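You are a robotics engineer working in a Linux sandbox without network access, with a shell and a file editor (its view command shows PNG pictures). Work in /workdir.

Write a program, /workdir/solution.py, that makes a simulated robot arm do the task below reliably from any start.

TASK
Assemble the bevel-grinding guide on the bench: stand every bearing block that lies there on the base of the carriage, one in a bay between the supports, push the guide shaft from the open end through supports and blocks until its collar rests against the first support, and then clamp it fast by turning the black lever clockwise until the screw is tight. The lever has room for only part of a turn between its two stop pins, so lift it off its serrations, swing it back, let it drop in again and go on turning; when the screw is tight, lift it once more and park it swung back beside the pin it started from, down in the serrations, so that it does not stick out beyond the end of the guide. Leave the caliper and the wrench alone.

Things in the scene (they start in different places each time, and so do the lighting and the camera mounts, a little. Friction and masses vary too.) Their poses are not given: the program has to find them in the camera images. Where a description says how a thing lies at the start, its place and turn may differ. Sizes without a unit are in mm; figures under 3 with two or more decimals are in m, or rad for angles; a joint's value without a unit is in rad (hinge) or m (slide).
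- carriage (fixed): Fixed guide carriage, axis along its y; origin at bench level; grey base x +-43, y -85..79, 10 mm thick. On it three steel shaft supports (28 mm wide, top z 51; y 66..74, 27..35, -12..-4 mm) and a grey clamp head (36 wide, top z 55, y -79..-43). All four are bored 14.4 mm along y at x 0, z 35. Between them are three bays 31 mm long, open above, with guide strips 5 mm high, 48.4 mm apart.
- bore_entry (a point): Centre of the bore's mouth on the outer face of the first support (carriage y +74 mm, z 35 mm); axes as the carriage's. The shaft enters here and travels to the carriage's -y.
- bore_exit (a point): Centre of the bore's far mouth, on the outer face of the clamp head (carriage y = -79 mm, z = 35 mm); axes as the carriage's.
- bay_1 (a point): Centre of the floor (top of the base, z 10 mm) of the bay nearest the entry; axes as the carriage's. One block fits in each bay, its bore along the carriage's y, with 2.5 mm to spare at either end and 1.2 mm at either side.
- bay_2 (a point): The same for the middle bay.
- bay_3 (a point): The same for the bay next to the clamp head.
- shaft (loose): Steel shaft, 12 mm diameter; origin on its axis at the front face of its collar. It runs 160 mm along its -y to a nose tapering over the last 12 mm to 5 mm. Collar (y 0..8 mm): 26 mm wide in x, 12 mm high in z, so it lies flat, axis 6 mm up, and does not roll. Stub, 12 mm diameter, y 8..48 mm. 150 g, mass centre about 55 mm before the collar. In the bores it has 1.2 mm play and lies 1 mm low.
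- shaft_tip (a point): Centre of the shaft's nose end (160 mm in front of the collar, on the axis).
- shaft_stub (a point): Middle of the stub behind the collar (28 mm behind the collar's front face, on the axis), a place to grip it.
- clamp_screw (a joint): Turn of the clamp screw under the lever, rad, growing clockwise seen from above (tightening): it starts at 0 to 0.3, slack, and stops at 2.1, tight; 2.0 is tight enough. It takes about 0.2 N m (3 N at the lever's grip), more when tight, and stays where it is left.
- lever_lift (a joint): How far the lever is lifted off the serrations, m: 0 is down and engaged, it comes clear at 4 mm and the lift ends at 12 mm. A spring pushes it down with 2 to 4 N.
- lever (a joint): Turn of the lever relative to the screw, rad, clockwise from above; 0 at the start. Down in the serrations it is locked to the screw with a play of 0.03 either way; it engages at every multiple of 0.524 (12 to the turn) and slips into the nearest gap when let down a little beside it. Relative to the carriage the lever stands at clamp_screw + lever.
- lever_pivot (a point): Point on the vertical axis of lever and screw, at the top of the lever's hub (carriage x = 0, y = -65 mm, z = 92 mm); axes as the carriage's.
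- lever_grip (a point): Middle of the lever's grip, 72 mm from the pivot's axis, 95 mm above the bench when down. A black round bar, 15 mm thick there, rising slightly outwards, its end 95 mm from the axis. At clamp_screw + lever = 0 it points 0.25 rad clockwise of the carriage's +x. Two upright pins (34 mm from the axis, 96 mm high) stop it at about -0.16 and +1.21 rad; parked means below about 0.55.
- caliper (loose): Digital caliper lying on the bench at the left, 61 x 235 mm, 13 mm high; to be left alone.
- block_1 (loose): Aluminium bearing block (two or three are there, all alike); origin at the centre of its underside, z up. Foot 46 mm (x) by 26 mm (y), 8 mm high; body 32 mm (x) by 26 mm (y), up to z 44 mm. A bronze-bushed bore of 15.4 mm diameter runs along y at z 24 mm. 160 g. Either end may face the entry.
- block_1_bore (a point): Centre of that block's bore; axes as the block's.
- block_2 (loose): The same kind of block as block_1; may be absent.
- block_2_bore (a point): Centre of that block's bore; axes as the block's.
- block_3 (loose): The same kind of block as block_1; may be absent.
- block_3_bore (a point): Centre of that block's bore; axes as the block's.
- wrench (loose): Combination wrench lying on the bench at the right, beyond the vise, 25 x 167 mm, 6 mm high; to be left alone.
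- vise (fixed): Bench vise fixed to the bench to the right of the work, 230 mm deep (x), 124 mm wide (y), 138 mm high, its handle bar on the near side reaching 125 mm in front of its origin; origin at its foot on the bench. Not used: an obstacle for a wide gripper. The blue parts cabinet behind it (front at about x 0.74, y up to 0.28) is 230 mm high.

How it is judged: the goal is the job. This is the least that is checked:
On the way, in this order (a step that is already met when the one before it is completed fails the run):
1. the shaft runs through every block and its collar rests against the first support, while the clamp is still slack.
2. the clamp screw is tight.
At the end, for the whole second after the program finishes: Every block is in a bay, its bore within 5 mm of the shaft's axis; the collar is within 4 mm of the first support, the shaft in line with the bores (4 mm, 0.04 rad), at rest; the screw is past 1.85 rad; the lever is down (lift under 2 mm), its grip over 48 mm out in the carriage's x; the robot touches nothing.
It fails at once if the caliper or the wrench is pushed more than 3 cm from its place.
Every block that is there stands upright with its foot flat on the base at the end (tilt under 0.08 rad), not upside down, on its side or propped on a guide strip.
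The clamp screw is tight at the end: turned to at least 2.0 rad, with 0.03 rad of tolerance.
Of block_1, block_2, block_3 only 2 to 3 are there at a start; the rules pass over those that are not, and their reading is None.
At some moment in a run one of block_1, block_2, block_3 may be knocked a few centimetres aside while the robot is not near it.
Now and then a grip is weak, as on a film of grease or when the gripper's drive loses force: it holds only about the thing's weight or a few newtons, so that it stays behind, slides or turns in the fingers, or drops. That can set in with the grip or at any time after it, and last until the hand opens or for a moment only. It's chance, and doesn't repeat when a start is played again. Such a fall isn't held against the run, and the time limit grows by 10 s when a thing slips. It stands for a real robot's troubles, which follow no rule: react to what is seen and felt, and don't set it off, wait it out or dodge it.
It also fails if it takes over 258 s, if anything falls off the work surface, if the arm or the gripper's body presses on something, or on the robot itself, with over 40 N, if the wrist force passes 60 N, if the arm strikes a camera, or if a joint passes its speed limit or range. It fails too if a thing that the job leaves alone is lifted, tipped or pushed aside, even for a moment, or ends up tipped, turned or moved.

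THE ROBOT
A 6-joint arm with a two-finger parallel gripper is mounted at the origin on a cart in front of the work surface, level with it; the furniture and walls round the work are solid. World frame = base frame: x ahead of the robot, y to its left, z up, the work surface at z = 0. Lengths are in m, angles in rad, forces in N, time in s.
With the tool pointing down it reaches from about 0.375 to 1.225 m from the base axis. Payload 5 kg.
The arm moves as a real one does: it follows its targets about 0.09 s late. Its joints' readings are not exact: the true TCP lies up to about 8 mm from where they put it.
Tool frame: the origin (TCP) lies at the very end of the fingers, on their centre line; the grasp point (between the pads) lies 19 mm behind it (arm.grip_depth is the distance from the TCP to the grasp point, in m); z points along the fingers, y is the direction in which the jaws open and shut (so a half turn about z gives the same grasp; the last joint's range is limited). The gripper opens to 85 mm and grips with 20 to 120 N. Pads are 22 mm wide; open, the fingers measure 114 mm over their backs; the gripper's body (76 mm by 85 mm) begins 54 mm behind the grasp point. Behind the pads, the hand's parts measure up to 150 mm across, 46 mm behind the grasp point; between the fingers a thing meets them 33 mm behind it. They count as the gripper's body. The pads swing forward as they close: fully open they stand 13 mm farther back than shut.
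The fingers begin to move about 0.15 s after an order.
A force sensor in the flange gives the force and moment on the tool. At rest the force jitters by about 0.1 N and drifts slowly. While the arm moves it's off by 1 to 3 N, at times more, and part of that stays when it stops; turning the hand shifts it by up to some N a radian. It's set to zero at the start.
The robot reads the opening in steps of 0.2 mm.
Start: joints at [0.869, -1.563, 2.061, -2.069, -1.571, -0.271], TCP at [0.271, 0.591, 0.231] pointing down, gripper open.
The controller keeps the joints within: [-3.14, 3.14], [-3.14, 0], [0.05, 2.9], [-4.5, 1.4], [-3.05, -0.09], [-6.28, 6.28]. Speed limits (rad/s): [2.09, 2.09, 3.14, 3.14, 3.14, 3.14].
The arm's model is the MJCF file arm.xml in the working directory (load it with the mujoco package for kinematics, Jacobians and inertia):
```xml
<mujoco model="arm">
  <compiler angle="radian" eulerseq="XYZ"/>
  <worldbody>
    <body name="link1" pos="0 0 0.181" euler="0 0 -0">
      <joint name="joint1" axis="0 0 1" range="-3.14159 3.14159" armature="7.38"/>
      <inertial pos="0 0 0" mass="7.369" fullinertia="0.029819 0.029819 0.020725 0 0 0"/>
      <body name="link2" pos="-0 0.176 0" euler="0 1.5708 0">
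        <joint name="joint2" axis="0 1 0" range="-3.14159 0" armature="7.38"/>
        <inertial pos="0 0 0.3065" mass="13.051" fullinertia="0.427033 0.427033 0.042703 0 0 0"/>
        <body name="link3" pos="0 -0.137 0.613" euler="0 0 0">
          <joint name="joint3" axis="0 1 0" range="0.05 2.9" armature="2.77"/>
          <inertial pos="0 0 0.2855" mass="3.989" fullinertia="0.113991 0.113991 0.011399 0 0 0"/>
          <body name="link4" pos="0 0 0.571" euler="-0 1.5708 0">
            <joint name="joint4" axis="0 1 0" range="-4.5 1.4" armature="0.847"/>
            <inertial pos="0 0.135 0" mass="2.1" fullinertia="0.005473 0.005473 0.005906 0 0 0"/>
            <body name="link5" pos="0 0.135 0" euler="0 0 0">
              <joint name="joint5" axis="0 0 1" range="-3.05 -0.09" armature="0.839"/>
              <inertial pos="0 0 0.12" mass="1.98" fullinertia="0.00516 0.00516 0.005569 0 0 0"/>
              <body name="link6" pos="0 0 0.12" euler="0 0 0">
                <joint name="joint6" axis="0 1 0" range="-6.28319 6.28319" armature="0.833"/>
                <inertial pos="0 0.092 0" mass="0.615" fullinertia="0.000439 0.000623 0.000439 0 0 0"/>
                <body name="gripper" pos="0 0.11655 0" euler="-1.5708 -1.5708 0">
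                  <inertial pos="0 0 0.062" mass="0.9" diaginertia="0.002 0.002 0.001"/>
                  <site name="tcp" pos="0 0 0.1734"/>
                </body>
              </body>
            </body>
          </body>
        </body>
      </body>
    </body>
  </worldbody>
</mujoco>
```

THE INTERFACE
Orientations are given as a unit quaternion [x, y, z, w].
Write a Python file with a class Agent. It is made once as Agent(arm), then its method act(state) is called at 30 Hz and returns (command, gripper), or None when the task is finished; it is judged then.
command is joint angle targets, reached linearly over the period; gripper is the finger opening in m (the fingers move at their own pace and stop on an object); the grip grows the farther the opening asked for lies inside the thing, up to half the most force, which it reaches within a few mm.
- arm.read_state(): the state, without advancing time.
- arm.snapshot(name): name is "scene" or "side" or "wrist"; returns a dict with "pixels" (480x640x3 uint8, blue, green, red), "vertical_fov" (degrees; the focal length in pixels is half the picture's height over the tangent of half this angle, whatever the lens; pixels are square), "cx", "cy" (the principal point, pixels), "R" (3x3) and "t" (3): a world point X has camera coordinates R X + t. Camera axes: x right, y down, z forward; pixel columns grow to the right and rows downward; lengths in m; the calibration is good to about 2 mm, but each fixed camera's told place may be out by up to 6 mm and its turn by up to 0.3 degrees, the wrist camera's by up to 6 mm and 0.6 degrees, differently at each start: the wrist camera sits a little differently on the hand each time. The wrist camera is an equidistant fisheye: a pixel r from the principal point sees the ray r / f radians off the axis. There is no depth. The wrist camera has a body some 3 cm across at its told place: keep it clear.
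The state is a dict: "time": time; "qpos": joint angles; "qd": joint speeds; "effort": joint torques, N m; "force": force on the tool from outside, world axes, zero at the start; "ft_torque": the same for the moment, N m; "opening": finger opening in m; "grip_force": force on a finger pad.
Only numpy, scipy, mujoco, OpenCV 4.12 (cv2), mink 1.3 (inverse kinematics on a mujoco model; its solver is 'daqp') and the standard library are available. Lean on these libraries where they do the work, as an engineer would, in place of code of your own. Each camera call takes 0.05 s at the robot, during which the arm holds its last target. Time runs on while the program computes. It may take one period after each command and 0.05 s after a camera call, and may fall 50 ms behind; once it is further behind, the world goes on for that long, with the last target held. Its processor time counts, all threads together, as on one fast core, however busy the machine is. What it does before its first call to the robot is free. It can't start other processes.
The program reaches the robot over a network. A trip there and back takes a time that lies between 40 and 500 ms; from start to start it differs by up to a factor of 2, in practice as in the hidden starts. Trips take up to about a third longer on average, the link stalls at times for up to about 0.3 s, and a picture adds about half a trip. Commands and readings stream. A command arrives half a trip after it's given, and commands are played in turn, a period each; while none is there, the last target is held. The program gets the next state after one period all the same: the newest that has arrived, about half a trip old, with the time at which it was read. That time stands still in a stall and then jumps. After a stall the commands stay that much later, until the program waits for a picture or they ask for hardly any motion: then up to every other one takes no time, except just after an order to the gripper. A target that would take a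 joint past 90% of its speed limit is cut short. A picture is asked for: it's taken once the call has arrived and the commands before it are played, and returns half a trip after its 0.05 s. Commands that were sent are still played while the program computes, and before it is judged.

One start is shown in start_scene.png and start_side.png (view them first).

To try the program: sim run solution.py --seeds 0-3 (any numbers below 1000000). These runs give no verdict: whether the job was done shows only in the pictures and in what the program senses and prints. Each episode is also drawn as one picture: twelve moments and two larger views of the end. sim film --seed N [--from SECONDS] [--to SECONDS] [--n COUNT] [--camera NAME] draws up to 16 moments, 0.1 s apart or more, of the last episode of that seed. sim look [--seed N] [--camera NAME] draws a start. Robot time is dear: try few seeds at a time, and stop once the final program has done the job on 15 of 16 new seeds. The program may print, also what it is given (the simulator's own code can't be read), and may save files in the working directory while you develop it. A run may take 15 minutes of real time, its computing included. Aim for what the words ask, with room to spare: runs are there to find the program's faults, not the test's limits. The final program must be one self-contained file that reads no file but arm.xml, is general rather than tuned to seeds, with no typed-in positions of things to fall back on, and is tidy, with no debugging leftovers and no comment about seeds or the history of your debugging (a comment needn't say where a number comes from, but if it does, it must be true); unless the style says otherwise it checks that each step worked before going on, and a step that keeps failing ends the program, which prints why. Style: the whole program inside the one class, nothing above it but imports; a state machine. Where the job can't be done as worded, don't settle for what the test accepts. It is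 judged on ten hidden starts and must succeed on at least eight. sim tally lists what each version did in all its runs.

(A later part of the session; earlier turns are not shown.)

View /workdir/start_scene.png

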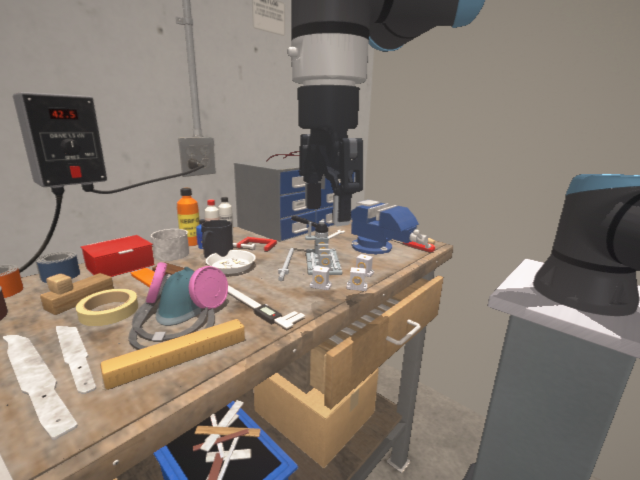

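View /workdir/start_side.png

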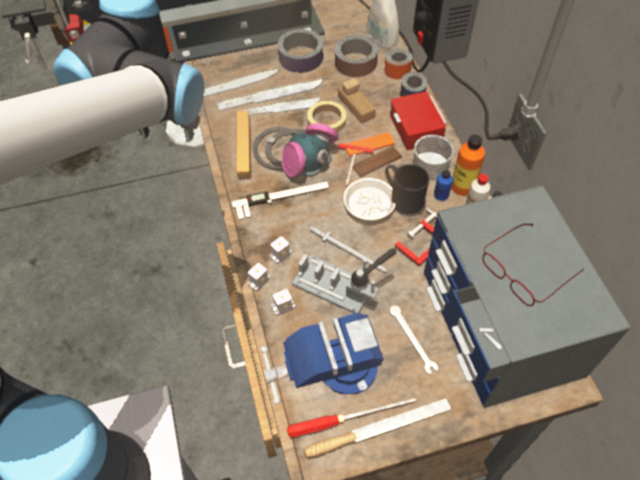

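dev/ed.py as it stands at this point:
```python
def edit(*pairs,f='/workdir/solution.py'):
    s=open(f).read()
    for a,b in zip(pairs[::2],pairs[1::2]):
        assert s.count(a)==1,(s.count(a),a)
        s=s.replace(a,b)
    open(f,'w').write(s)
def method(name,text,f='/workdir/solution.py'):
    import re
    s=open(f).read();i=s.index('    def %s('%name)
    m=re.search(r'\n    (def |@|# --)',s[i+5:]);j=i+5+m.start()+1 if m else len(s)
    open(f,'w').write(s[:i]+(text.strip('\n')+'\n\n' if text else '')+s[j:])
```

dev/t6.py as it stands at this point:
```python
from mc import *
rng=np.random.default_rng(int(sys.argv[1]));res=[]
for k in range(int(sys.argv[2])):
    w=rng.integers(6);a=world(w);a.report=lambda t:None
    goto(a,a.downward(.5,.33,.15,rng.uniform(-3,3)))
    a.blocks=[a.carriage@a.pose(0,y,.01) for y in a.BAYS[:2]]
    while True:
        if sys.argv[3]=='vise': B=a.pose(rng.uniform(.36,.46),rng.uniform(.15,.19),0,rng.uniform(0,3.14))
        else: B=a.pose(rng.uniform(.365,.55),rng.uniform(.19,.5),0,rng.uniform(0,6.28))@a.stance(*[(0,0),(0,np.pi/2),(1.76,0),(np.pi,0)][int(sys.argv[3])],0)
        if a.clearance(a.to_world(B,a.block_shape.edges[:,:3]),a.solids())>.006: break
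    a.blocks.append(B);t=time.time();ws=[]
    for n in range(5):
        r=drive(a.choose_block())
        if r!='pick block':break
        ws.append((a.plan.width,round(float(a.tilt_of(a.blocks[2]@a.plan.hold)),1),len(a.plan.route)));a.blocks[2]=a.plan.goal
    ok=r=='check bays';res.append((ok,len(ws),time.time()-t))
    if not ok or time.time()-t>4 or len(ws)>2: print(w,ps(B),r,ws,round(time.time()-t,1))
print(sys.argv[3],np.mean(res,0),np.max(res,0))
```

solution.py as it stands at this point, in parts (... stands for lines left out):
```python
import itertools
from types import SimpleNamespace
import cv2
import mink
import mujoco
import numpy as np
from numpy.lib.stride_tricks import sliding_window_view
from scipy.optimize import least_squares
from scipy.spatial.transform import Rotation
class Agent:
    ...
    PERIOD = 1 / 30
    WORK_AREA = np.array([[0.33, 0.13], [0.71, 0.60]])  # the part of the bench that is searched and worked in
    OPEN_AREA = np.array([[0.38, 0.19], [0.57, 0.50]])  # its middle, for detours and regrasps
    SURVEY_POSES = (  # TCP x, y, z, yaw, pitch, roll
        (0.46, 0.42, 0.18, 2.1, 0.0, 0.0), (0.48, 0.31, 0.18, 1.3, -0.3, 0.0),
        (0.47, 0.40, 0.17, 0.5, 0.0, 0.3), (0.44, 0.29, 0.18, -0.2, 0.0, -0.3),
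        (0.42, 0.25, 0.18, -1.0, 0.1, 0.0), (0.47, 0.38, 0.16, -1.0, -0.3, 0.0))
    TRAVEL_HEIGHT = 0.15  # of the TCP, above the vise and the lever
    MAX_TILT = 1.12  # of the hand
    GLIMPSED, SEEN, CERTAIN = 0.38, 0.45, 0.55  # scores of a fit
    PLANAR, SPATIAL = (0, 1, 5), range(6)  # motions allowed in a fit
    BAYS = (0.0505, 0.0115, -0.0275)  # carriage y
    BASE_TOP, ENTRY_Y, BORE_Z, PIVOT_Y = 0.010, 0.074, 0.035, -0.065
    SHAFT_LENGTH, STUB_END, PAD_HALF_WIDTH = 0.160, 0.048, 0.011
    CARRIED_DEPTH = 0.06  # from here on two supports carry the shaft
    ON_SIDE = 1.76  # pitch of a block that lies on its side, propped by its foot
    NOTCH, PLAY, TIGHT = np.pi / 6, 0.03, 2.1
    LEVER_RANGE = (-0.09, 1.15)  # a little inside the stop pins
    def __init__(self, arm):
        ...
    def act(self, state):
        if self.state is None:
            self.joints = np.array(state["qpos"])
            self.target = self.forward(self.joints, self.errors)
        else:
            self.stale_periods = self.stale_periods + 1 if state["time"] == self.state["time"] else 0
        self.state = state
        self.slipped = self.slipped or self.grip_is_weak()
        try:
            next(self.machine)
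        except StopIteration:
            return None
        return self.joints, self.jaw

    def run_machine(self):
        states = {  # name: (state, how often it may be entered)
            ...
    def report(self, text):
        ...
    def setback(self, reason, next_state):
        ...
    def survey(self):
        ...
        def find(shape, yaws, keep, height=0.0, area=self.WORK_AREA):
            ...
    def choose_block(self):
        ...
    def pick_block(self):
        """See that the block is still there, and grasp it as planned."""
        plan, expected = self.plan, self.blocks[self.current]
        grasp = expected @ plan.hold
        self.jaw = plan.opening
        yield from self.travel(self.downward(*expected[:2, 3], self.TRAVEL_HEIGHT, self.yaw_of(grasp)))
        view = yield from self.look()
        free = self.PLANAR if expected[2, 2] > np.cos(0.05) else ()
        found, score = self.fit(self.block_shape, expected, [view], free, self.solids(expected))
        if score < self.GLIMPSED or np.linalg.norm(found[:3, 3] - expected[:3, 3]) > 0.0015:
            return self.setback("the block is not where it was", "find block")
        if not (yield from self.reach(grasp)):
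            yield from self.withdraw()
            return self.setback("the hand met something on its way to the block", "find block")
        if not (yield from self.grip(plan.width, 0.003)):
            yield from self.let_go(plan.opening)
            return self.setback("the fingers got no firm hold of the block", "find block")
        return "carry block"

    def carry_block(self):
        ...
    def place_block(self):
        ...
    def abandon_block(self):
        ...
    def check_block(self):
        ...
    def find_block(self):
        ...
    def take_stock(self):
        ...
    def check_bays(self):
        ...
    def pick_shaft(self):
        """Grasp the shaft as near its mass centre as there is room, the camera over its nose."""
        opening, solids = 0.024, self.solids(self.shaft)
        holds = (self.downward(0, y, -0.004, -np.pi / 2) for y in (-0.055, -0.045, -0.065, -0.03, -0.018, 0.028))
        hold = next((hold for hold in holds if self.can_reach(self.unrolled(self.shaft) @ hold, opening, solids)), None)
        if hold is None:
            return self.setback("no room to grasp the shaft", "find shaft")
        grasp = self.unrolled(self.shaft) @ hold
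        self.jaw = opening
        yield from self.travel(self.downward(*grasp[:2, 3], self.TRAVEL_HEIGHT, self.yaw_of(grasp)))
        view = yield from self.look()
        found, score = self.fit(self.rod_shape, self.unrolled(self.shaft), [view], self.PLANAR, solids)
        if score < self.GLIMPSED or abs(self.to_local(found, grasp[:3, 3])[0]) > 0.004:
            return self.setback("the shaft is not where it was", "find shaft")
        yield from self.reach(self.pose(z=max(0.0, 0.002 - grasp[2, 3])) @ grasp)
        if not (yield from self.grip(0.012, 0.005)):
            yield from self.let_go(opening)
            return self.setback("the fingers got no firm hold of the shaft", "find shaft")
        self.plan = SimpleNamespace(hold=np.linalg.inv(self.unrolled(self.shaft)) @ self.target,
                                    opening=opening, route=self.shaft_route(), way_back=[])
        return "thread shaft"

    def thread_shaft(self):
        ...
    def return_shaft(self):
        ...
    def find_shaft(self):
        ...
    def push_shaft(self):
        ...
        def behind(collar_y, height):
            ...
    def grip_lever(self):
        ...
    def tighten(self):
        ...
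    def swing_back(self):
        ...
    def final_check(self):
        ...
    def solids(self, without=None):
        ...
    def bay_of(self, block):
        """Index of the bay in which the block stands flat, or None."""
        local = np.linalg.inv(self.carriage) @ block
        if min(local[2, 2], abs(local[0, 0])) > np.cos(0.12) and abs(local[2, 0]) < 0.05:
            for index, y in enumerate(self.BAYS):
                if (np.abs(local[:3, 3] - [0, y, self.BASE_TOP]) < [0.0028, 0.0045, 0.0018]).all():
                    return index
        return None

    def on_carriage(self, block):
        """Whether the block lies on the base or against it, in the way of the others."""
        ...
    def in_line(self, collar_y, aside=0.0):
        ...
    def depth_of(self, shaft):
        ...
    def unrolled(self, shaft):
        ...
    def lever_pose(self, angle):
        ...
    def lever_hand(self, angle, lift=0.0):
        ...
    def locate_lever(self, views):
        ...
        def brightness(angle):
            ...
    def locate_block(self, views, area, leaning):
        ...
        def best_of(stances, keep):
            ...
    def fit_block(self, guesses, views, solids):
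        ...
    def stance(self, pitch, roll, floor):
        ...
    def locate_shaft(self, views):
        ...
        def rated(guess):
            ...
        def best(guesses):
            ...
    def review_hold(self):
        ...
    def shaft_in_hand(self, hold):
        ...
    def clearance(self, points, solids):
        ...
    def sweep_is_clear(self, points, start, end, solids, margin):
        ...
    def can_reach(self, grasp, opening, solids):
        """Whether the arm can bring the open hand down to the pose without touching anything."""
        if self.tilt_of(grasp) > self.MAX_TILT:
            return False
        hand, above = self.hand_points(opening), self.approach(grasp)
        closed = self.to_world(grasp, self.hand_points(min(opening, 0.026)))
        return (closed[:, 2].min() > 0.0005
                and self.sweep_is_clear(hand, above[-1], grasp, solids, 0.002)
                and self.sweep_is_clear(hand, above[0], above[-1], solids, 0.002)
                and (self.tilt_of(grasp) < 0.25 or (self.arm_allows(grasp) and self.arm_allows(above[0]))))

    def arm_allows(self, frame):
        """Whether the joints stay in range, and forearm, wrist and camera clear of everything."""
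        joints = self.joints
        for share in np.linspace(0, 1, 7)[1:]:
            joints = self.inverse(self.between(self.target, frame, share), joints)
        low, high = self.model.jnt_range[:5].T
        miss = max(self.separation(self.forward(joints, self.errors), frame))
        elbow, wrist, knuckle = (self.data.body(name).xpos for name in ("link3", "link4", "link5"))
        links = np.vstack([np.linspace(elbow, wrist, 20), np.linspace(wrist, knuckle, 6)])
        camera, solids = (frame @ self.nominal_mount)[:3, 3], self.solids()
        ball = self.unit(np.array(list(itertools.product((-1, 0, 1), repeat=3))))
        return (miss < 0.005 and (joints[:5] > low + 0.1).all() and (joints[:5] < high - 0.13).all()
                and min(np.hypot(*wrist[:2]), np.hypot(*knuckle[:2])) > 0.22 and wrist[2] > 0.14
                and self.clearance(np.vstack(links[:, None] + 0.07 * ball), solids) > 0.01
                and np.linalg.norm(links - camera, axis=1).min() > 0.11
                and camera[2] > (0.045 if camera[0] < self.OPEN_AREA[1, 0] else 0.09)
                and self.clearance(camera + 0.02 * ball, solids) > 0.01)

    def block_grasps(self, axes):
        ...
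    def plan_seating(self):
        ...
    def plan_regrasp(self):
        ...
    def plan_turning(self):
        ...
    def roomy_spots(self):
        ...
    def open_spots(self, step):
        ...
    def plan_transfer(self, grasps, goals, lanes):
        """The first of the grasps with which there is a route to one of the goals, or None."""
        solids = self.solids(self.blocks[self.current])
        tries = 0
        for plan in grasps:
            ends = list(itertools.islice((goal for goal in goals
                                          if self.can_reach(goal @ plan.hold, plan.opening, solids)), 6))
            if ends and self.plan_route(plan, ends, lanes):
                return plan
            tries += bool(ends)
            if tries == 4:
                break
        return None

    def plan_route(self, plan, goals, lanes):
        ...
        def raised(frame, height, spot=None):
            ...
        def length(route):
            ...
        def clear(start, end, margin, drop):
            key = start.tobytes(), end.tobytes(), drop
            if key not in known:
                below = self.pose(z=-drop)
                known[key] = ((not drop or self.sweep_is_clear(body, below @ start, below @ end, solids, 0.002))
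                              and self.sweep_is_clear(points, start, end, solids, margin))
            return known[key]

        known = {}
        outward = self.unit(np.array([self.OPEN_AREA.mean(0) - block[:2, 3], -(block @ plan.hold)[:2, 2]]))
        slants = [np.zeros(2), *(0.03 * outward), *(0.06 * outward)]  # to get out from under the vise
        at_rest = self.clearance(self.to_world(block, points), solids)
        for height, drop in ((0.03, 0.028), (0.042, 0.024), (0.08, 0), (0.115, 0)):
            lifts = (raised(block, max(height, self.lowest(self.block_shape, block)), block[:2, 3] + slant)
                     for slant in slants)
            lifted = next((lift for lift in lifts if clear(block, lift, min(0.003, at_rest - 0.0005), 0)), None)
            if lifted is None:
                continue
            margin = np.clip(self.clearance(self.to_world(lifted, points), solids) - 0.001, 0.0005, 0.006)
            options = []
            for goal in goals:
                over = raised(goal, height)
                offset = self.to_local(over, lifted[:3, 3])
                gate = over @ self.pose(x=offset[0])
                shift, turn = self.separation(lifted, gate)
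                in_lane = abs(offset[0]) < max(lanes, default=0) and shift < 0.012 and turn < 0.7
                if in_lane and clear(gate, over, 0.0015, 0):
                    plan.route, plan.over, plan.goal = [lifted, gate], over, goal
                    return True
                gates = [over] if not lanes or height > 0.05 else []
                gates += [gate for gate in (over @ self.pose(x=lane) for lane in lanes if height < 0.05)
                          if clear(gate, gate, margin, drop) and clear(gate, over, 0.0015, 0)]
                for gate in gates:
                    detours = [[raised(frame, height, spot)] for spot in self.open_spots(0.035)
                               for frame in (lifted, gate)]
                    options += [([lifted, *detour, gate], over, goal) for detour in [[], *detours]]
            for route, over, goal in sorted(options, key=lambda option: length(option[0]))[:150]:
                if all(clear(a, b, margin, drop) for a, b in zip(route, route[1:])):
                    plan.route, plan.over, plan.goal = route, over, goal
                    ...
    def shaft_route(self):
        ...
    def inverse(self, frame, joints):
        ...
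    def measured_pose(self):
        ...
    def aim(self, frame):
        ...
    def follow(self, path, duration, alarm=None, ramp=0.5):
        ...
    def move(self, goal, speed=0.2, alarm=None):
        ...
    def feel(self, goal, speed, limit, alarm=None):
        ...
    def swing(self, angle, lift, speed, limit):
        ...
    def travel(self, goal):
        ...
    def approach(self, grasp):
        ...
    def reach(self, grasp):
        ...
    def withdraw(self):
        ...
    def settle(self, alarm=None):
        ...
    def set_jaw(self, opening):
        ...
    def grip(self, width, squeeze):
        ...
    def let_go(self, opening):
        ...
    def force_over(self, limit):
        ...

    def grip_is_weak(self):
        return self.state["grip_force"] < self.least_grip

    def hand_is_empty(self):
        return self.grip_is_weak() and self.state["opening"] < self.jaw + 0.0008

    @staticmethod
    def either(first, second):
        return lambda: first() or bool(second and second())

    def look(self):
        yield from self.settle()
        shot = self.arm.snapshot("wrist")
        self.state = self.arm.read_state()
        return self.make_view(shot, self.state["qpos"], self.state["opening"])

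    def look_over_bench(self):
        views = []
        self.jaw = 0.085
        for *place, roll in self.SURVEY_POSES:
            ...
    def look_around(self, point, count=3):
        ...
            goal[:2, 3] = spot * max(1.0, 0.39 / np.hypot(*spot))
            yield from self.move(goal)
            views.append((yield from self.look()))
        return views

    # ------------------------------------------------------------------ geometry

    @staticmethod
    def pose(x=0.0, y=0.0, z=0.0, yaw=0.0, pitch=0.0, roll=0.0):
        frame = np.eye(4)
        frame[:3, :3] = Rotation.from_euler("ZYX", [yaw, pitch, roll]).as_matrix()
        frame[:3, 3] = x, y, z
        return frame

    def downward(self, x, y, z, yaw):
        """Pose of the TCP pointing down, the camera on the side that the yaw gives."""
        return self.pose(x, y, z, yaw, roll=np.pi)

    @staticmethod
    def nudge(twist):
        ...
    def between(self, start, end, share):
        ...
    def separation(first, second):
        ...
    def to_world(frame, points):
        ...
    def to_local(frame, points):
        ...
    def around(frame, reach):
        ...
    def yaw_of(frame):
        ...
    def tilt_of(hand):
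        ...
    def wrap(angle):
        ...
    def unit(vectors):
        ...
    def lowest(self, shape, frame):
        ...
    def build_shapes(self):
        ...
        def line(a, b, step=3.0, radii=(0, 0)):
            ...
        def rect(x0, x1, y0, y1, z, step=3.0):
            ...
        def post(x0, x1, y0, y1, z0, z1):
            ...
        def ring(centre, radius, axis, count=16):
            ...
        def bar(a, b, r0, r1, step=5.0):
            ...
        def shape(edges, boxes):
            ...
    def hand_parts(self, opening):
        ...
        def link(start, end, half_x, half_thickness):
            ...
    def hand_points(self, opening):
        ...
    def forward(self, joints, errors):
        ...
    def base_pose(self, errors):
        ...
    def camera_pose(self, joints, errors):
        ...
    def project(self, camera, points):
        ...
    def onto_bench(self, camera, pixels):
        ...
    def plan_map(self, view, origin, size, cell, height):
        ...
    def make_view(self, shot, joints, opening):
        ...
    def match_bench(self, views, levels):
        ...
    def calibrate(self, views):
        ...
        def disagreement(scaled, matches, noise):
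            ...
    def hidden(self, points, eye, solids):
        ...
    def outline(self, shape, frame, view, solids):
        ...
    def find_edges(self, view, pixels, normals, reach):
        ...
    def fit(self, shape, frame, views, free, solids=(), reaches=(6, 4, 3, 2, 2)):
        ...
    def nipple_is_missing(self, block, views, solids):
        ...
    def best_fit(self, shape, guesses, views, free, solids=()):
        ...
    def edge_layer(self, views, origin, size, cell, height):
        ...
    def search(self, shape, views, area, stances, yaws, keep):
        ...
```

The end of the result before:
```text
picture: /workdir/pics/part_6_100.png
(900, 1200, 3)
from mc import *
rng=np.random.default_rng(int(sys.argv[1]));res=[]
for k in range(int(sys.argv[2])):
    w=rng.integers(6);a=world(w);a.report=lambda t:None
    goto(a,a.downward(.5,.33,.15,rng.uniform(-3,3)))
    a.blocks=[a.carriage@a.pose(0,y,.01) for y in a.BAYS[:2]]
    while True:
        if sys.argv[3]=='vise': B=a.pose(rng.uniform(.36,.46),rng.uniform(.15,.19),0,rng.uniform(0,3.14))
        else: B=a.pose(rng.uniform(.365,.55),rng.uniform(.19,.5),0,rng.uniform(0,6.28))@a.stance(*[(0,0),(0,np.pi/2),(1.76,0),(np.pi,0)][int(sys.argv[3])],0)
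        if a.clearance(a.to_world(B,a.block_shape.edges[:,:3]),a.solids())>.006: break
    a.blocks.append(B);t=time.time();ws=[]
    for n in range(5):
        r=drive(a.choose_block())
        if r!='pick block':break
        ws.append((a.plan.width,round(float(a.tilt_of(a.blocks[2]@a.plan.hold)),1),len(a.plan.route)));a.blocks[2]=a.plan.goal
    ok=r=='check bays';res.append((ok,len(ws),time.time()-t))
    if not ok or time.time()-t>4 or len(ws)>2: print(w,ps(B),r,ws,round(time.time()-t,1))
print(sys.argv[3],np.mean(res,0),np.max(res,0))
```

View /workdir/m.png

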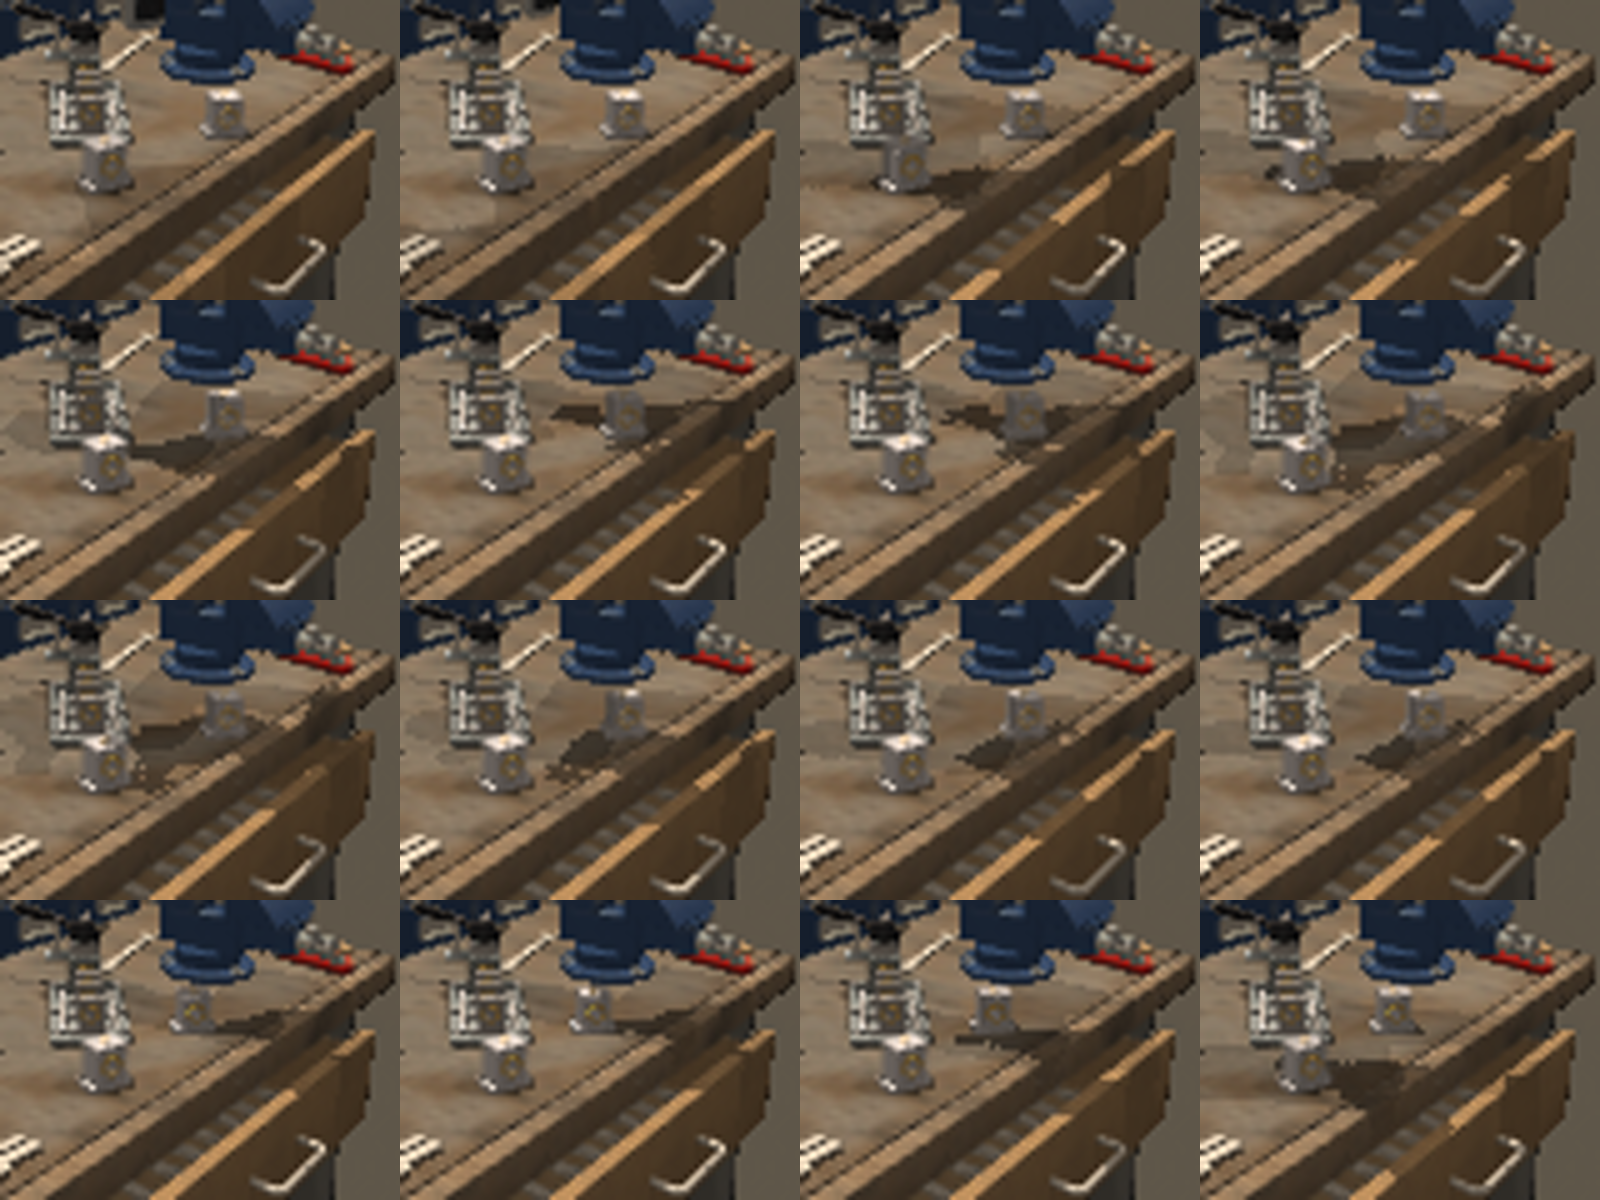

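```bash
cd /workdir && cat dev/mc.py | head -20; nproc; cat > dev/dry.py <<'E'
"""whole state machine, perfect senses, random layouts: checks joint ranges, speeds, IK misses, clearances"""
from mc import *
import types,solution
from types import SimpleNamespace as NS
lim=np.array([2.09,2.09,3.14,3.14,3.14,3.14])
def run(seed):
    rng=np.random.default_rng(seed);w=rng.integers(6);a=world(w);msgs=[];a.report=msgs.append
    a.joints=np.array([0.869,-1.563,2.061,-2.069,-1.571,-0.271]);a.target=a.forward(a.joints,a.errors)
    D=a.carriage@a.pose(*rng.uniform(-.01,.01,2),yaw=rng.uniform(-.15,.15))@np.linalg.inv(a.carriage)
    a.carriage=D@a.carriage;a.shaft=D@a.shaft;a.blocks=[];n=rng.integers(2,4)
    while len(a.blocks)<n:
        B=a.pose(rng.uniform(.36,.49),rng.uniform(.165,.49),0,rng.uniform(0,6.28))
        if rng.random()<.1: B=B@a.stance(*[(0,np.pi/2),(1.76,0)][rng.integers(2)],0)
        if a.clearance(a.to_world(B,a.block_shape.edges[:,:3]),a.solids())>.012: a.blocks.append(B)
    def look():
        yield from a.settle()
    def survey():
        yield from a.look_over_bench(); return 'choose block'
    def stock():
        yield from a.look_over_bench(); a.stock_taken=True; return 'choose block'
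    def find_block():
        yield from a.look_around(a.blocks[a.current][:3,3]); return 'choose block'
    def fit(shape,frame,*x):
        return frame,(.1 if sys._getframe(1).f_code.co_name=='pick_block' and rng.random()<.25 else .7)
    a.look,a.survey,a.take_stock,a.fit,a.find_block=look,survey,stock,fit,find_block
    a.locate_lever=lambda v:True;a.locate_shaft=lambda v:a.shaft;a.machine=a.run_machine()
    t=0;q=a.joints;R=NS(q6=0,v=0,miss=0,cam=1,cl=1,rad=1,q5=9);where={}
    def note(k,val,f):
        if f(getattr(R,k),val)==val: setattr(R,k,val);where[k]=name
    while True:
        g=a.machine.gi_yieldfrom;name=g.gi_code.co_name if g else ''
        F=np.zeros(3);p=a.to_local(a.carriage,a.target[:3,3])
        if name=='push_shaft' and p[1]<.133 and p[2]<.03: F[0]=20
        if name=='tighten' and -np.arctan2(*a.to_local(a.lever_pose(0),a.target[:3,3])[1::-1])>2.14-a.notches*a.NOTCH: F[0]=20
        r=a.act(dict(time=t,qpos=q,qd=0*q,force=F,opening=a.jaw,grip_force=50.));t+=1/30
        if r is None: break
        note('v',(np.abs(r[0]-q)*30/lim).max(),max);q=r[0];note('q6',abs(q[5]),max)
        if int(t*30)%6: continue
        T=a.forward(q,a.errors);note('miss',max(a.separation(T,a.target)),max)
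        el,wr,kn=(a.data.body(x).xpos.copy() for x in('link3','link4','link5'))
        links=np.vstack([np.linspace(el,wr,20),np.linspace(wr,kn,6)])
        note('cam',np.linalg.norm(links-(T@a.nominal_mount)[:3,3],axis=1).min(),min)
        note('rad',min(np.hypot(*wr[:2]),np.hypot(*kn[:2])),min)
        sol=a.bystanders+([] if name in('grip_lever','tighten','swing_back','final_check') else a.solids()[:2])
        note('cl',a.clearance(a.to_world(T,a.hand_points(round(a.jaw,3))),sol),min)
    bad=R.q6>5.8 or R.v>.88 or R.miss>.002 or R.cam<.11 or R.cl<.001 or R.rad<.22 or not msgs[-1].startswith('done')
    print('BAD' if bad else 'ok ',seed,w,n,'t %.0f'%t,{k:(round(float(v),3),where.get(k)) for k,v in vars(R).items() if k!='q5'},msgs[-1][:60] if bad else '',flush=True)
for s in range(int(sys.argv[1]),int(sys.argv[2])): run(s)
E
export OMP_NUM_THREADS=1 OPENBLAS_NUM_THREADS=1; time (for i in 0 1 2 3; do python3 dev/dry.py $((i*20)) $((i*20+20)) > /tmp/dry$i.txt 2>&1 & done; wait); cat /tmp/dry?.txt | grep -c ok; cat /tmp/dry?.txt | grep -v '^ok'; head -3 /tmp/dry0.txt
```

```text
from off import *
W=pickle.load(open('data/worlds.pkl','rb'))
def world(i):
    a=Agent(None);a.__dict__.update(pickle.loads(pickle.dumps(W[i])));return a
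def goto(a,T):
    for _ in a.travel(T):pass
if __name__=='__main__':
    a=world(2);a.blocks=[b for b in a.blocks if b[1,3]<.2]+[a.carriage@a.pose(0,y,.01) for y in a.BAYS[:2]];a.current=0
    for yaw in (-.8,.8,2.3):
        goto(a,a.downward(.55,.3,.15,yaw))
        print([(p.width,p.opening,round(a.tilt_of(a.blocks[0]@p.hold),2),round(a.yaw_of(a.blocks[0]@p.hold),1)) for p in a.block_grasps((0,1))])
        print(a.plan_seating() is None,a.plan_regrasp() is None)
4
50
BAD 0 5 3 t 143 {'q6': (4.83, 'place_block'), 'v': (0.794, 'final_check'), 'miss': (0.0, 'pick_block'), 'cam': (0.079, 'carry_block'), 'cl': (0.003, 'thread_shaft'), 'rad': (0.292, 'pick_block')} done: the lever is parked at 0.01 rad, lift 0.0 mm
BAD 1 2 3 t 119 {'q6': (3.717, 'tighten'), 'v': (0.847, 'pick_block'), 'miss': (0.0, 'survey'), 'cam': (0.151, 'swing_back'), 'cl': (0.0, 'final_check'), 'rad': (0.233, 'find_block')} done: the lever is parked at 0.01 rad, lift 0.0 mm
BAD 5 4 3 t 112 {'q6': (3.954, 'tighten'), 'v': (0.794, 'final_check'), 'miss': (0.0, 'survey'), 'cam': (0.118, 'pick_block'), 'cl': (0.0, 'place_block'), 'rad': (0.295, 'pick_block')} done: the lever is parked at 0.01 rad, lift 0.0 mm
BAD 7 5 3 t 108 {'q6': (4.461, 'place_block'), 'v': (0.794, 'final_check'), 'miss': (0.0, 'survey'), 'cam': (0.092, 'carry_block'), 'cl': (0.0, 'place_block'), 'rad': (0.285, 'pick_block')} done: the lever is parked at 0.01 rad, lift 0.0 mm
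BAD 13 5 3 t 128 {'q6': (3.906, 'tighten'), 'v': (0.794, 'final_check'), 'miss': (0.0, 'pick_block'), 'cam': (0.106, 'carry_block'), 'cl': (0.003, 'thread_shaft'), 'rad': (0.233, 'find_block')} done: the lever is parked at 0.01 rad, lift 0.0 mm
BAD 20 5 2 t 106 {'q6': (3.806, 'tighten'), 'v': (0.794, 'final_check'), 'miss': (0.0, 'survey'), 'cam': (0.152, 'swing_back'), 'cl': (0.001, 'place_block'), 'rad': (0.249, 'find_block')} done: the lever is parked at 0.01 rad, lift 0.0 mm
BAD 22 4 2 t 108 {'q6': (4.546, 'place_block'), 'v': (0.794, 'final_check'), 'miss': (0.0, 'survey'), 'cam': (0.105, 'carry_block'), 'cl': (0.0, 'place_block'), 'rad': (0.308, 'pick_block')} done: the lever is parked at 0.01 rad, lift 0.0 mm
BAD 29 5 2 t 101 {'q6': (3.89, 'tighten'), 'v': (0.794, 'final_check'), 'miss': (0.0, 'pick_block'), 'cam': (0.131, 'carry_block'), 'cl': (0.0, 'place_block'), 'rad': (0.259, 'pick_block')} done: the lever is parked at 0.01 rad, lift 0.0 mm
BAD 31 3 3 t 106 {'q6': (3.768, 'tighten'), 'v': (0.794, 'final_check'), 'miss': (0.0, 'survey'), 'cam': (0.152, 'tighten'), 'cl': (0.001, 'place_block'), 'rad': (0.326, 'pick_block')} done: the lever is parked at 0.01 rad, lift 0.0 mm
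BAD 32 5 2 t 102 {'q6': (3.871, 'tighten'), 'v': (0.794, 'final_check'), 'miss': (0.0, 'stock'), 'cam': (0.119, 'place_block'), 'cl': (0.0, 'place_block'), 'rad': (0.289, 'carry_block')} done: the lever is parked at 0.01 rad, lift 0.0 mm
BAD 33 5 2 t 112 {'q6': (3.905, 'tighten'), 'v': (0.923, 'pick_block'), 'miss': (0.0, 'pick_block'), 'cam': (0.132, 'place_block'), 'cl': (0.003, 'thread_shaft'), 'rad': (0.286, 'pick_block')} done: the lever is parked at 0.01 rad, lift 0.0 mm
BAD 35 0 2 t 100 {'q6': (3.875, 'tighten'), 'v': (0.794, 'final_check'), 'miss': (0.0, 'pick_block'), 'cam': (0.131, 'carry_block'), 'cl': (0.0, 'place_block'), 'rad': (0.253, 'pick_block')} done: the lever is parked at 0.01 rad, lift 0.0 mm
BAD 37 0 3 t 125 {'q6': (5.197, 'check_bays'), 'v': (0.794, 'final_check'), 'miss': (0.0, 'carry_block'), 'cam': (0.116, 'carry_block'), 'cl': (0.0, 'place_block'), 'rad': (0.236, 'pick_block')} done: the lever is parked at 0.01 rad, lift 0.0 mm
BAD 42 0 3 t 112 {'q6': (5.171, 'check_bays'), 'v': (0.794, 'final_check'), 'miss': (0.0, 'carry_block'), 'cam': (0.132, 'carry_block'), 'cl': (0.0, 'place_block'), 'rad': (0.29, 'carry_block')} done: the lever is parked at 0.01 rad, lift 0.0 mm
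BAD 43 3 3 t 176 {'q6': (6.283, 'place_block'), 'v': (11.474, 'pick_block'), 'miss': (1.651, 'place_block'), 'cam': (0.062, 'place_block'), 'cl': (0.0, 'place_block'), 'rad': (0.049, 'pick_block')} giving up: 'tighten' was tried 10 times and the job does not
BAD 48 0 2 t 51 {'q6': (1.644, 'stock'), 'v': (0.801, 'stock'), 'miss': (0.0, 'survey'), 'cam': (0.167, 'stock'), 'cl': (0.005, 'place_block'), 'rad': (0.342, 'stock')} giving up: 'take stock' was tried 4 times and the job does n
BAD 49 0 2 t 51 {'q6': (2.311, 'pick_block'), 'v': (0.801, 'stock'), 'miss': (0.0, 'stock'), 'cam': (0.159, 'pick_block'), 'cl': (0.005, 'place_block'), 'rad': (0.321, 'pick_block')} giving up: 'take stock' was tried 4 times and the job does n
BAD 52 5 3 t 124 {'q6': (4.799, 'carry_block'), 'v': (0.794, 'final_check'), 'miss': (0.0, 'survey'), 'cam': (0.152, 'swing_back'), 'cl': (0.0, 'place_block'), 'rad': (0.319, 'pick_block')} done: the lever is parked at 0.01 rad, lift 0.0 mm
BAD 57 0 3 t 137 {'q6': (4.214, 'place_block'), 'v': (0.96, 'pick_block'), 'miss': (0.0, 'pick_block'), 'cam': (0.152, 'grip_lever'), 'cl': (0.002, 'place_block'), 'rad': (0.281, 'pick_block')} done: the lever is parked at 0.01 rad, lift 0.0 mm
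BAD 60 1 2 t 106 {'q6': (4.005, 'place_block'), 'v': (0.814, 'stock'), 'miss': (0.0, 'stock'), 'cam': (0.112, 'carry_block'), 'cl': (0.0, 'place_block'), 'rad': (0.276, 'pick_block')} done: the lever is parked at 0.01 rad, lift 0.0 mm
BAD 62 2 3 t 110 {'q6': (3.915, 'tighten'), 'v': (0.794, 'final_check'), 'miss': (0.0, 'survey'), 'cam': (0.108, 'carry_block'), 'cl': (0.0, 'place_block'), 'rad': (0.224, 'pick_block')} done: the lever is parked at 0.01 rad, lift 0.0 mm
BAD 63 2 3 t 107 {'q6': (3.843, 'tighten'), 'v': (0.794, 'final_check'), 'miss': (0.0, 'survey'), 'cam': (0.151, 'swing_back'), 'cl': (0.0, 'final_check'), 'rad': (0.231, 'find_block')} done: the lever is parked at 0.01 rad, lift 0.0 mm
BAD 64 3 3 t 103 {'q6': (3.807, 'tighten'), 'v': (0.794, 'final_check'), 'miss': (0.0, 'survey'), 'cam': (0.144, 'pick_block'), 'cl': (0.001, 'place_block'), 'rad': (0.264, 'pick_block')} done: the lever is parked at 0.01 rad, lift 0.0 mm
BAD 66 5 3 t 121 {'q6': (3.781, 'tighten'), 'v': (0.794, 'final_check'), 'miss': (0.0, 'pick_block'), 'cam': (0.1, 'carry_block'), 'cl': (0.003, 'thread_shaft'), 'rad': (0.224, 'pick_block')} done: the lever is parked at 0.01 rad, lift 0.0 mm
BAD 70 3 2 t 114 {'q6': (3.638, 'tighten'), 'v': (0.794, 'final_check'), 'miss': (0.0, 'stock'), 'cam': (0.102, 'carry_block'), 'cl': (0.0, 'place_block'), 'rad': (0.232, 'find_block')} done: the lever is parked at 0.01 rad, lift 0.0 mm
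BAD 71 5 2 t 103 {'q6': (4.133, 'place_block'), 'v': (0.794, 'final_check'), 'miss': (0.0, 'survey'), 'cam': (0.152, 'tighten'), 'cl': (0.001, 'place_block'), 'rad': (0.273, 'pick_block')} done: the lever is parked at 0.01 rad, lift 0.0 mm
BAD 73 4 2 t 105 {'q6': (3.763, 'place_block'), 'v': (0.794, 'final_check'), 'miss': (0.0, 'survey'), 'cam': (0.142, 'pick_block'), 'cl': (0.0, 'place_block'), 'rad': (0.273, 'pick_block')} done: the lever is parked at 0.01 rad, lift 0.0 mm
BAD 74 1 3 t 103 {'q6': (3.636, 'tighten'), 'v': (0.794, 'final_check'), 'miss': (0.0, 'survey'), 'cam': (0.151, 'tighten'), 'cl': (0.0, 'place_block'), 'rad': (0.27, 'pick_block')} done: the lever is parked at 0.01 rad, lift 0.0 mm
BAD 77 0 3 t 155 {'q6': (4.032, 'tighten'), 'v': (0.794, 'final_check'), 'miss': (0.0, 'survey'), 'cam': (0.138, 'pick_block'), 'cl': (0.0, 'place_block'), 'rad': (0.233, 'choose_block')} done: the lever is parked at 0.01 rad, lift 0.0 mm
BAD 79 0 3 t 140 {'q6': (4.132, 'tighten'), 'v': (0.856, 'pick_block'), 'miss': (0.0, 'pick_block'), 'cam': (0.095, 'carry_block'), 'cl': (0.003, 'thread_shaft'), 'rad': (0.211, 'pick_block')} done: the lever is parked at 0.01 rad, lift 0.0 mm
BAD 0 5 3 t 143 {'q6': (4.83, 'place_block'), 'v': (0.794, 'final_check'), 'miss': (0.0, 'pick_block'), 'cam': (0.079, 'carry_block'), 'cl': (0.003, 'thread_shaft'), 'rad': (0.292, 'pick_block')} done: the lever is parked at 0.01 rad, lift 0.0 mm
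BAD 1 2 3 t 119 {'q6': (3.717, 'tighten'), 'v': (0.847, 'pick_block'), 'miss': (0.0, 'survey'), 'cam': (0.151, 'swing_back'), 'cl': (0.0, 'final_check'), 'rad': (0.233, 'find_block')} done: the lever is parked at 0.01 rad, lift 0.0 mm
ok  2 5 2 t 100 {'q6': (3.943, 'tighten'), 'v': (0.794, 'final_check'), 'miss': (0.0, 'survey'), 'cam': (0.152, 'swing_back'), 'cl': (0.003, 'thread_shaft'), 'rad': (0.286, 'pick_block')} 

real	1m41.289s
user	6m10.710s
sys	0m0.531s
```

```bash
cd /workdir/dev && python3 - <<'E'
from ed import *
method('travel','''    def travel(self, goal, later=None):
        """Move at travel height, with a full turn more if that keeps the last joint from its limits.

        later is a pose that the hand will have to reach from the goal by the short way round.
        """
        middle = self.joints[5] + self.rotation(self.target, goal)[2]
        if later is not None:
            middle += self.rotation(goal, later)[2] / 2
        yield from self.move(goal, spin=-np.copysign(2 * np.pi, middle) if abs(middle) > 3.6 else 0.0)
''')
method('move','''    def move(self, goal, speed=0.2, alarm=None, spin=0.0):
        """Move straight to the goal, spinning about the tool's axis by a full turn if asked."""
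        start = self.target
        shift = self.separation(start, goal)[0]
        turn = np.linalg.norm(self.rotation(start, goal) + [0, 0, spin])
        lean = np.linalg.norm(self.rotation(start, goal)[:2])
        duration = max(shift / speed, (turn + 2.5 * shift) / 1.25, lean / 0.45 + 2.5 * shift, 2.8 * np.sqrt(shift))
        return (yield from self.follow(lambda share: self.between(start, goal, share) @ self.pose(yaw=share * spin),
                                       duration, alarm))
''')
method('between','''    @staticmethod
    def rotation(start, end):
        """The rotation vector from one pose to another, in their own axes."""
        return Rotation.from_matrix(start[:3, :3].T @ end[:3, :3]).as_rotvec()

    def between(self, start, end, share):
        return start @ self.nudge(share * np.hstack([self.to_local(start, end[:3, 3]), self.rotation(start, end)]))
''')
edit('''self.TRAVEL_HEIGHT, self.yaw_of(grasp)))
        view = yield from self.look()
        free =''','''self.TRAVEL_HEIGHT, self.yaw_of(grasp)),
                               plan.goal @ plan.hold)
        view = yield from self.look()
        free =''',
'''            return None
        return self.joints, self.jaw''','''            return None
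        if max(self.separation(self.forward(self.joints, self.errors), self.target)) > 0.005:
            self.report("giving up: the arm cannot take up the pose that is needed")
            return None
        return self.joints, self.jaw''')
E
cd ..; python3 - <<'E'
s=open('dev/dry.py').read()
s=s.replace("setattr(R,k,val);where[k]=name","setattr(R,k,val);where[k]=name+' tilt %.2f '%a.tilt_of(a.target)+str(((a.target[:3,3] if k!='cl' else p)*1e3).round())")
s=s.replace("a.hand_points(round(a.jaw,3))","a.hand_points(round(max(a.jaw,getattr(a.plan,'width',0)),3))")
s=s.replace("""    print('BAD' if bad""","""    B=dict(q6=R.q6>5.6,v=R.v>.88,miss=R.miss>.002,cam=R.cam<.11,cl=R.cl<.001,rad=R.rad<.22)
    if 'take stock' in msgs[-1]: print([ps(b) for b in a.blocks if a.bay_of(b) is None],ps(a.carriage))
    print('BAD' if bad""").replace("if k!='q5'}","if B.get(k)}")
open('dev/dry.py','w').write(s)
E
cat > dev/dry.sh <<'E'
export OMP_NUM_THREADS=1 OPENBLAS_NUM_THREADS=1; for i in 0 1 2 3; do python3 dev/dry.py $(($1+i*$2)) $(($1+i*$2+$2)) > /tmp/dry$i.txt 2>&1 & done; wait; cat /tmp/dry?.txt | grep -c '^ok'; cat /tmp/dry?.txt | grep -v '^ok'
E
bash dev/dry.sh 0 20
```

```text
66
BAD 0 5 3 t 141 {'cam': (0.076, 'carry_block tilt 0.95 [426. 235.  52.]')} done: the lever is parked at 0.01 rad, lift 0.0 mm
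BAD 1 2 3 t 119 {'cl': (0.0, 'final_check tilt 0.30 [ 68. -83.  90.]')} done: the lever is parked at 0.01 rad, lift 0.0 mm
BAD 5 4 3 t 113 {'cl': (0.0, 'place_block tilt 1.10 [-0.  4. 36.]')} done: the lever is parked at 0.01 rad, lift 0.0 mm
BAD 7 5 3 t 108 {'cam': (0.092, 'carry_block tilt 0.76 [414. 228.  48.]')} done: the lever is parked at 0.01 rad, lift 0.0 mm
BAD 13 5 3 t 129 {'cam': (0.105, 'carry_block tilt 0.80 [397. 296. 102.]')} done: the lever is parked at 0.01 rad, lift 0.0 mm
BAD 22 4 2 t 108 {'cam': (0.104, 'carry_block tilt 0.66 [390. 325.  47.]')} done: the lever is parked at 0.01 rad, lift 0.0 mm
BAD 33 5 2 t 112 {'v': (0.923, 'pick_block tilt 0.25 [400. 237. 150.]')} done: the lever is parked at 0.01 rad, lift 0.0 mm
['[446.8 250.8  13. ][37.81  0.   90.  ]'] [498.3 342.7   0. ][46.64  0.    0.  ]
BAD 48 0 2 t 51 {} giving up: 'take stock' was tried 4 times and the job does n
['[383.8 216.3  13. ][-75.78   0.    90.  ]'] [500.  340.9   0. ][45.42  0.    0.  ]
BAD 49 0 2 t 51 {} giving up: 'take stock' was tried 4 times and the job does n
BAD 62 2 3 t 111 {'cam': (0.107, 'carry_block tilt 0.75 [489. 242.  50.]'), 'cl': (0.0, 'place_block tilt 1.10 [ 0.  4. 36.]')} done: the lever is parked at 0.01 rad, lift 0.0 mm
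BAD 63 2 3 t 108 {'cl': (0.0, 'final_check tilt 0.30 [ 68. -83.  90.]')} done: the lever is parked at 0.01 rad, lift 0.0 mm
BAD 66 5 3 t 122 {'cam': (0.099, 'carry_block tilt 0.87 [387. 320.  53.]')} done: the lever is parked at 0.01 rad, lift 0.0 mm
BAD 70 3 2 t 115 {'cam': (0.102, 'carry_block tilt 0.79 [444. 229.  53.]')} done: the lever is parked at 0.01 rad, lift 0.0 mm
BAD 79 0 3 t 140 {'cam': (0.095, 'carry_block tilt 0.75 [422. 290.  47.]')} done: the lever is parked at 0.01 rad, lift 0.0 mm
```

```bash
cd /workdir/dev && python3 - <<'E'
from ed import *
edit("lean / 0.45","lean / 0.4",
"                and (self.tilt_of(grasp) < 0.25 or (self.arm_allows(grasp) and self.arm_allows(above[0]))))",
"                and self.arm_allows(grasp) and self.arm_allows(above[0]))",
'''        """Whether the joints stay in range, and forearm, wrist and camera clear of everything."""
''','''        """Whether a tilted hand leaves the joints in range, and forearm, wrist and camera clear of everything."""
        if self.tilt_of(frame) < 0.25:
            return True
''',
'''                if all(clear(a, b, margin, drop) for a, b in zip(route, route[1:])):
''','''                legs = list(zip(route, route[1:]))
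                hands = (self.between(*leg, share) @ plan.hold for share in (0.5, 0.25, 0.75) for leg in legs)
                if all(clear(*leg, margin, drop) for leg in legs) and all(map(self.arm_allows, hands)):
''',
'''            ends = list(itertools.islice((goal for goal in goals
                                          if self.can_reach(goal @ plan.hold, plan.opening, solids)), 6))
''','''            holding = self.to_world(plan.hold, self.hand_points(plan.width))
            ends = (goal for goal in goals if self.can_reach(goal @ plan.hold, plan.opening, solids)
                    and self.clearance(self.to_world(goal, holding), solids) > 0.001)
            ends = list(itertools.islice(ends, 6))
''')
E
cd ..; python3 - <<'E'
s=open('dev/dry.py').read()
s=s.replace("sol=a.bystanders+","sol=[(a.fence_shape,a.pose(.725,.6))]+a.bystanders[1:]+")
open('dev/dry.py','w').write(s)
E
bash dev/dry.sh 0 50; export OMP_NUM_THREADS=1 OPENBLAS_NUM_THREADS=1; for m in vise 0 1 2; do python3 dev/t6.py 1 60 $m > /tmp/t$m.txt & done; wait; tail -n 12 /tmp/tvise.txt /tmp/t[012].txt
```

```text
186
BAD 7 5 3 t 118 {'rad': (0.216, 'carry_block tilt 0.67 [386. 222.  43.]')} done: the lever is parked at 0.01 rad, lift 0.0 mm
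BAD 13 5 3 t 132 {'rad': (0.21, 'carry_block tilt 0.66 [397. 350.  92.]')} done: the lever is parked at 0.01 rad, lift 0.0 mm
BAD 33 5 2 t 113 {'v': (0.923, 'pick_block tilt 0.25 [400. 237. 150.]')} done: the lever is parked at 0.01 rad, lift 0.0 mm
['[446.8 250.8  13. ][37.81  0.   90.  ]'] [498.3 342.7   0. ][46.64  0.    0.  ]
BAD 48 0 2 t 53 {} giving up: 'take stock' was tried 4 times and the job does n
['[383.8 216.3  13. ][-75.78   0.    90.  ]'] [500.  340.9   0. ][45.42  0.    0.  ]
BAD 49 0 2 t 54 {} giving up: 'take stock' was tried 4 times and the job does n
BAD 66 5 3 t 125 {'cam': (0.109, 'carry_block tilt 0.73 [387. 248.  51.]')} done: the lever is parked at 0.01 rad, lift 0.0 mm
BAD 92 2 3 t 129 {'rad': (0.199, 'pick_block tilt 0.48 [362. 323. 150.]')} done: the lever is parked at 0.01 rad, lift 0.0 mm
['[464.5 182.3  24.1][-122.4    79.16  180.  ]'] [492.8 335.3   0. ][46.8  0.   0. ]
BAD 114 0 3 t 65 {} giving up: 'take stock' was tried 4 times and the job does n
BAD 121 1 3 t 144 {'v': (0.93, 'pick_block tilt 0.25 [378. 237. 150.]')} done: the lever is parked at 0.01 rad, lift 0.0 mm
BAD 163 2 3 t 117 {'cam': (0.105, 'pick_block tilt 0.69 [479. 365. 150.]')} done: the lever is parked at 0.01 rad, lift 0.0 mm
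['[343.5 215.6  13. ][77.9  0.  90. ]'] [548.5 274.9   0. ][50.09  0.    0.  ]
BAD 168 2 2 t 55 {} giving up: 'take stock' was tried 4 times and the job does n
['[357.8 182.   13. ][68.6  0.  90. ]'] [555.  271.3   0. ][50.44  0.    0.  ]
BAD 189 2 2 t 55 {} giving up: 'take stock' was tried 4 times and the job does n
['[421.  211.5  13. ][40.34  0.   90.  ]'] [491.9 336.2   0. ][64.58  0.    0.  ]
BAD 190 1 3 t 72 {} giving up: 'take stock' was tried 4 times and the job does n
BAD 192 4 3 t 122 {'cam': (0.102, 'carry_block tilt 1.00 [404. 343.  53.]')} done: the lever is parked at 0.01 rad, lift 0.0 mm
==> /tmp/tvise.txt <==
vise [1.   1.48 0.39] [1.   2.   1.51]

==> /tmp/t0.txt <==
0 [1.   1.02 0.15] [1.   2.   0.57]

==> /tmp/t1.txt <==
1 [420.4 261.4  13. ][-11.   0.  90.] take stock [] 0.6
0 [417.8 228.7  13. ][-52.27   0.    90.  ] take stock [] 0.4
0 [416.4 190.1  13. ][94.45  0.   90.  ] take stock [] 0.6
4 [407.5 365.8  13. ][70.63  0.   90.  ] take stock [] 1.2
1 [511.7 188.   13. ][109.21   0.    90.  ] take stock [] 1.1
0 [416.6 234.7  13. ][-13.54   0.    90.  ] take stock [] 0.8
3 [425.5 215.3  13. ][29.45  0.   90.  ] take stock [] 0.5
3 [374.4 231.8  13. ][-12.97   0.    90.  ] take stock [] 0.5
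1 [350.8 223.9  13. ][75.56 -0.   90.  ] check bays [(0.032, 0.0, 2), (0.032, 0.5, 2), (0.032, 0.0, 2)] 11.2
1 [0.87 1.63 1.17] [ 1.    3.   11.21]

==> /tmp/t2.txt <==
3 [348.4 215.2  24.1][167.03  79.16 180.  ] take stock [] 1.9
3 [395.4 317.5  24.1][ 21.68  79.16 180.  ] check bays [(0.026, 0.0, 2), (0.026, 1.0, 2), (0.032, 0.0, 2)] 2.2
2 [502.4 405.8  24.1][-134.37   79.16  180.  ] check bays [(0.026, 0.0, 2), (0.026, 1.0, 2), (0.032, 0.0, 3)] 2.2
1 [423.  264.6  24.1][ -2.25  79.16 180.  ] take stock [] 1.7
2 [461.3 277.4  24.1][100.15  79.16 180.  ] check bays [(0.026, 0.0, 2), (0.026, 1.0, 2), (0.032, 0.0, 3)] 2.2
0 [503.  236.   24.1][-52.86  79.16 180.  ] take stock [] 0.5
0 [397.4 354.3  24.1][ 50.09  79.16 180.  ] take stock [] 1.5
4 [426.  295.4  24.1][ 14.93  79.16 180.  ] check bays [(0.026, 0.0, 2), (0.026, 1.0, 2), (0.032, 0.0, 3)] 2.8
2 [478.8 452.5  24.1][-162.19   79.16 -180.  ] check bays [(0.026, 0.0, 2), (0.026, 1.0, 2), (0.032, 0.0, 3)] 3.2
2 [449.8 389.4  24.1][-69.06  79.16 180.  ] check bays [(0.026, 0.0, 2), (0.026, 1.0, 2), (0.032, 0.0, 3)] 3.5
4 [434.4 315.8  24.1][ 11.9   79.16 180.  ] check bays [(0.026, 0.0, 2), (0.026, 1.0, 2), (0.032, 0.0, 2)] 1.8
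2 [0.85 2.1  1.88] [ 1.    3.   17.97]
```

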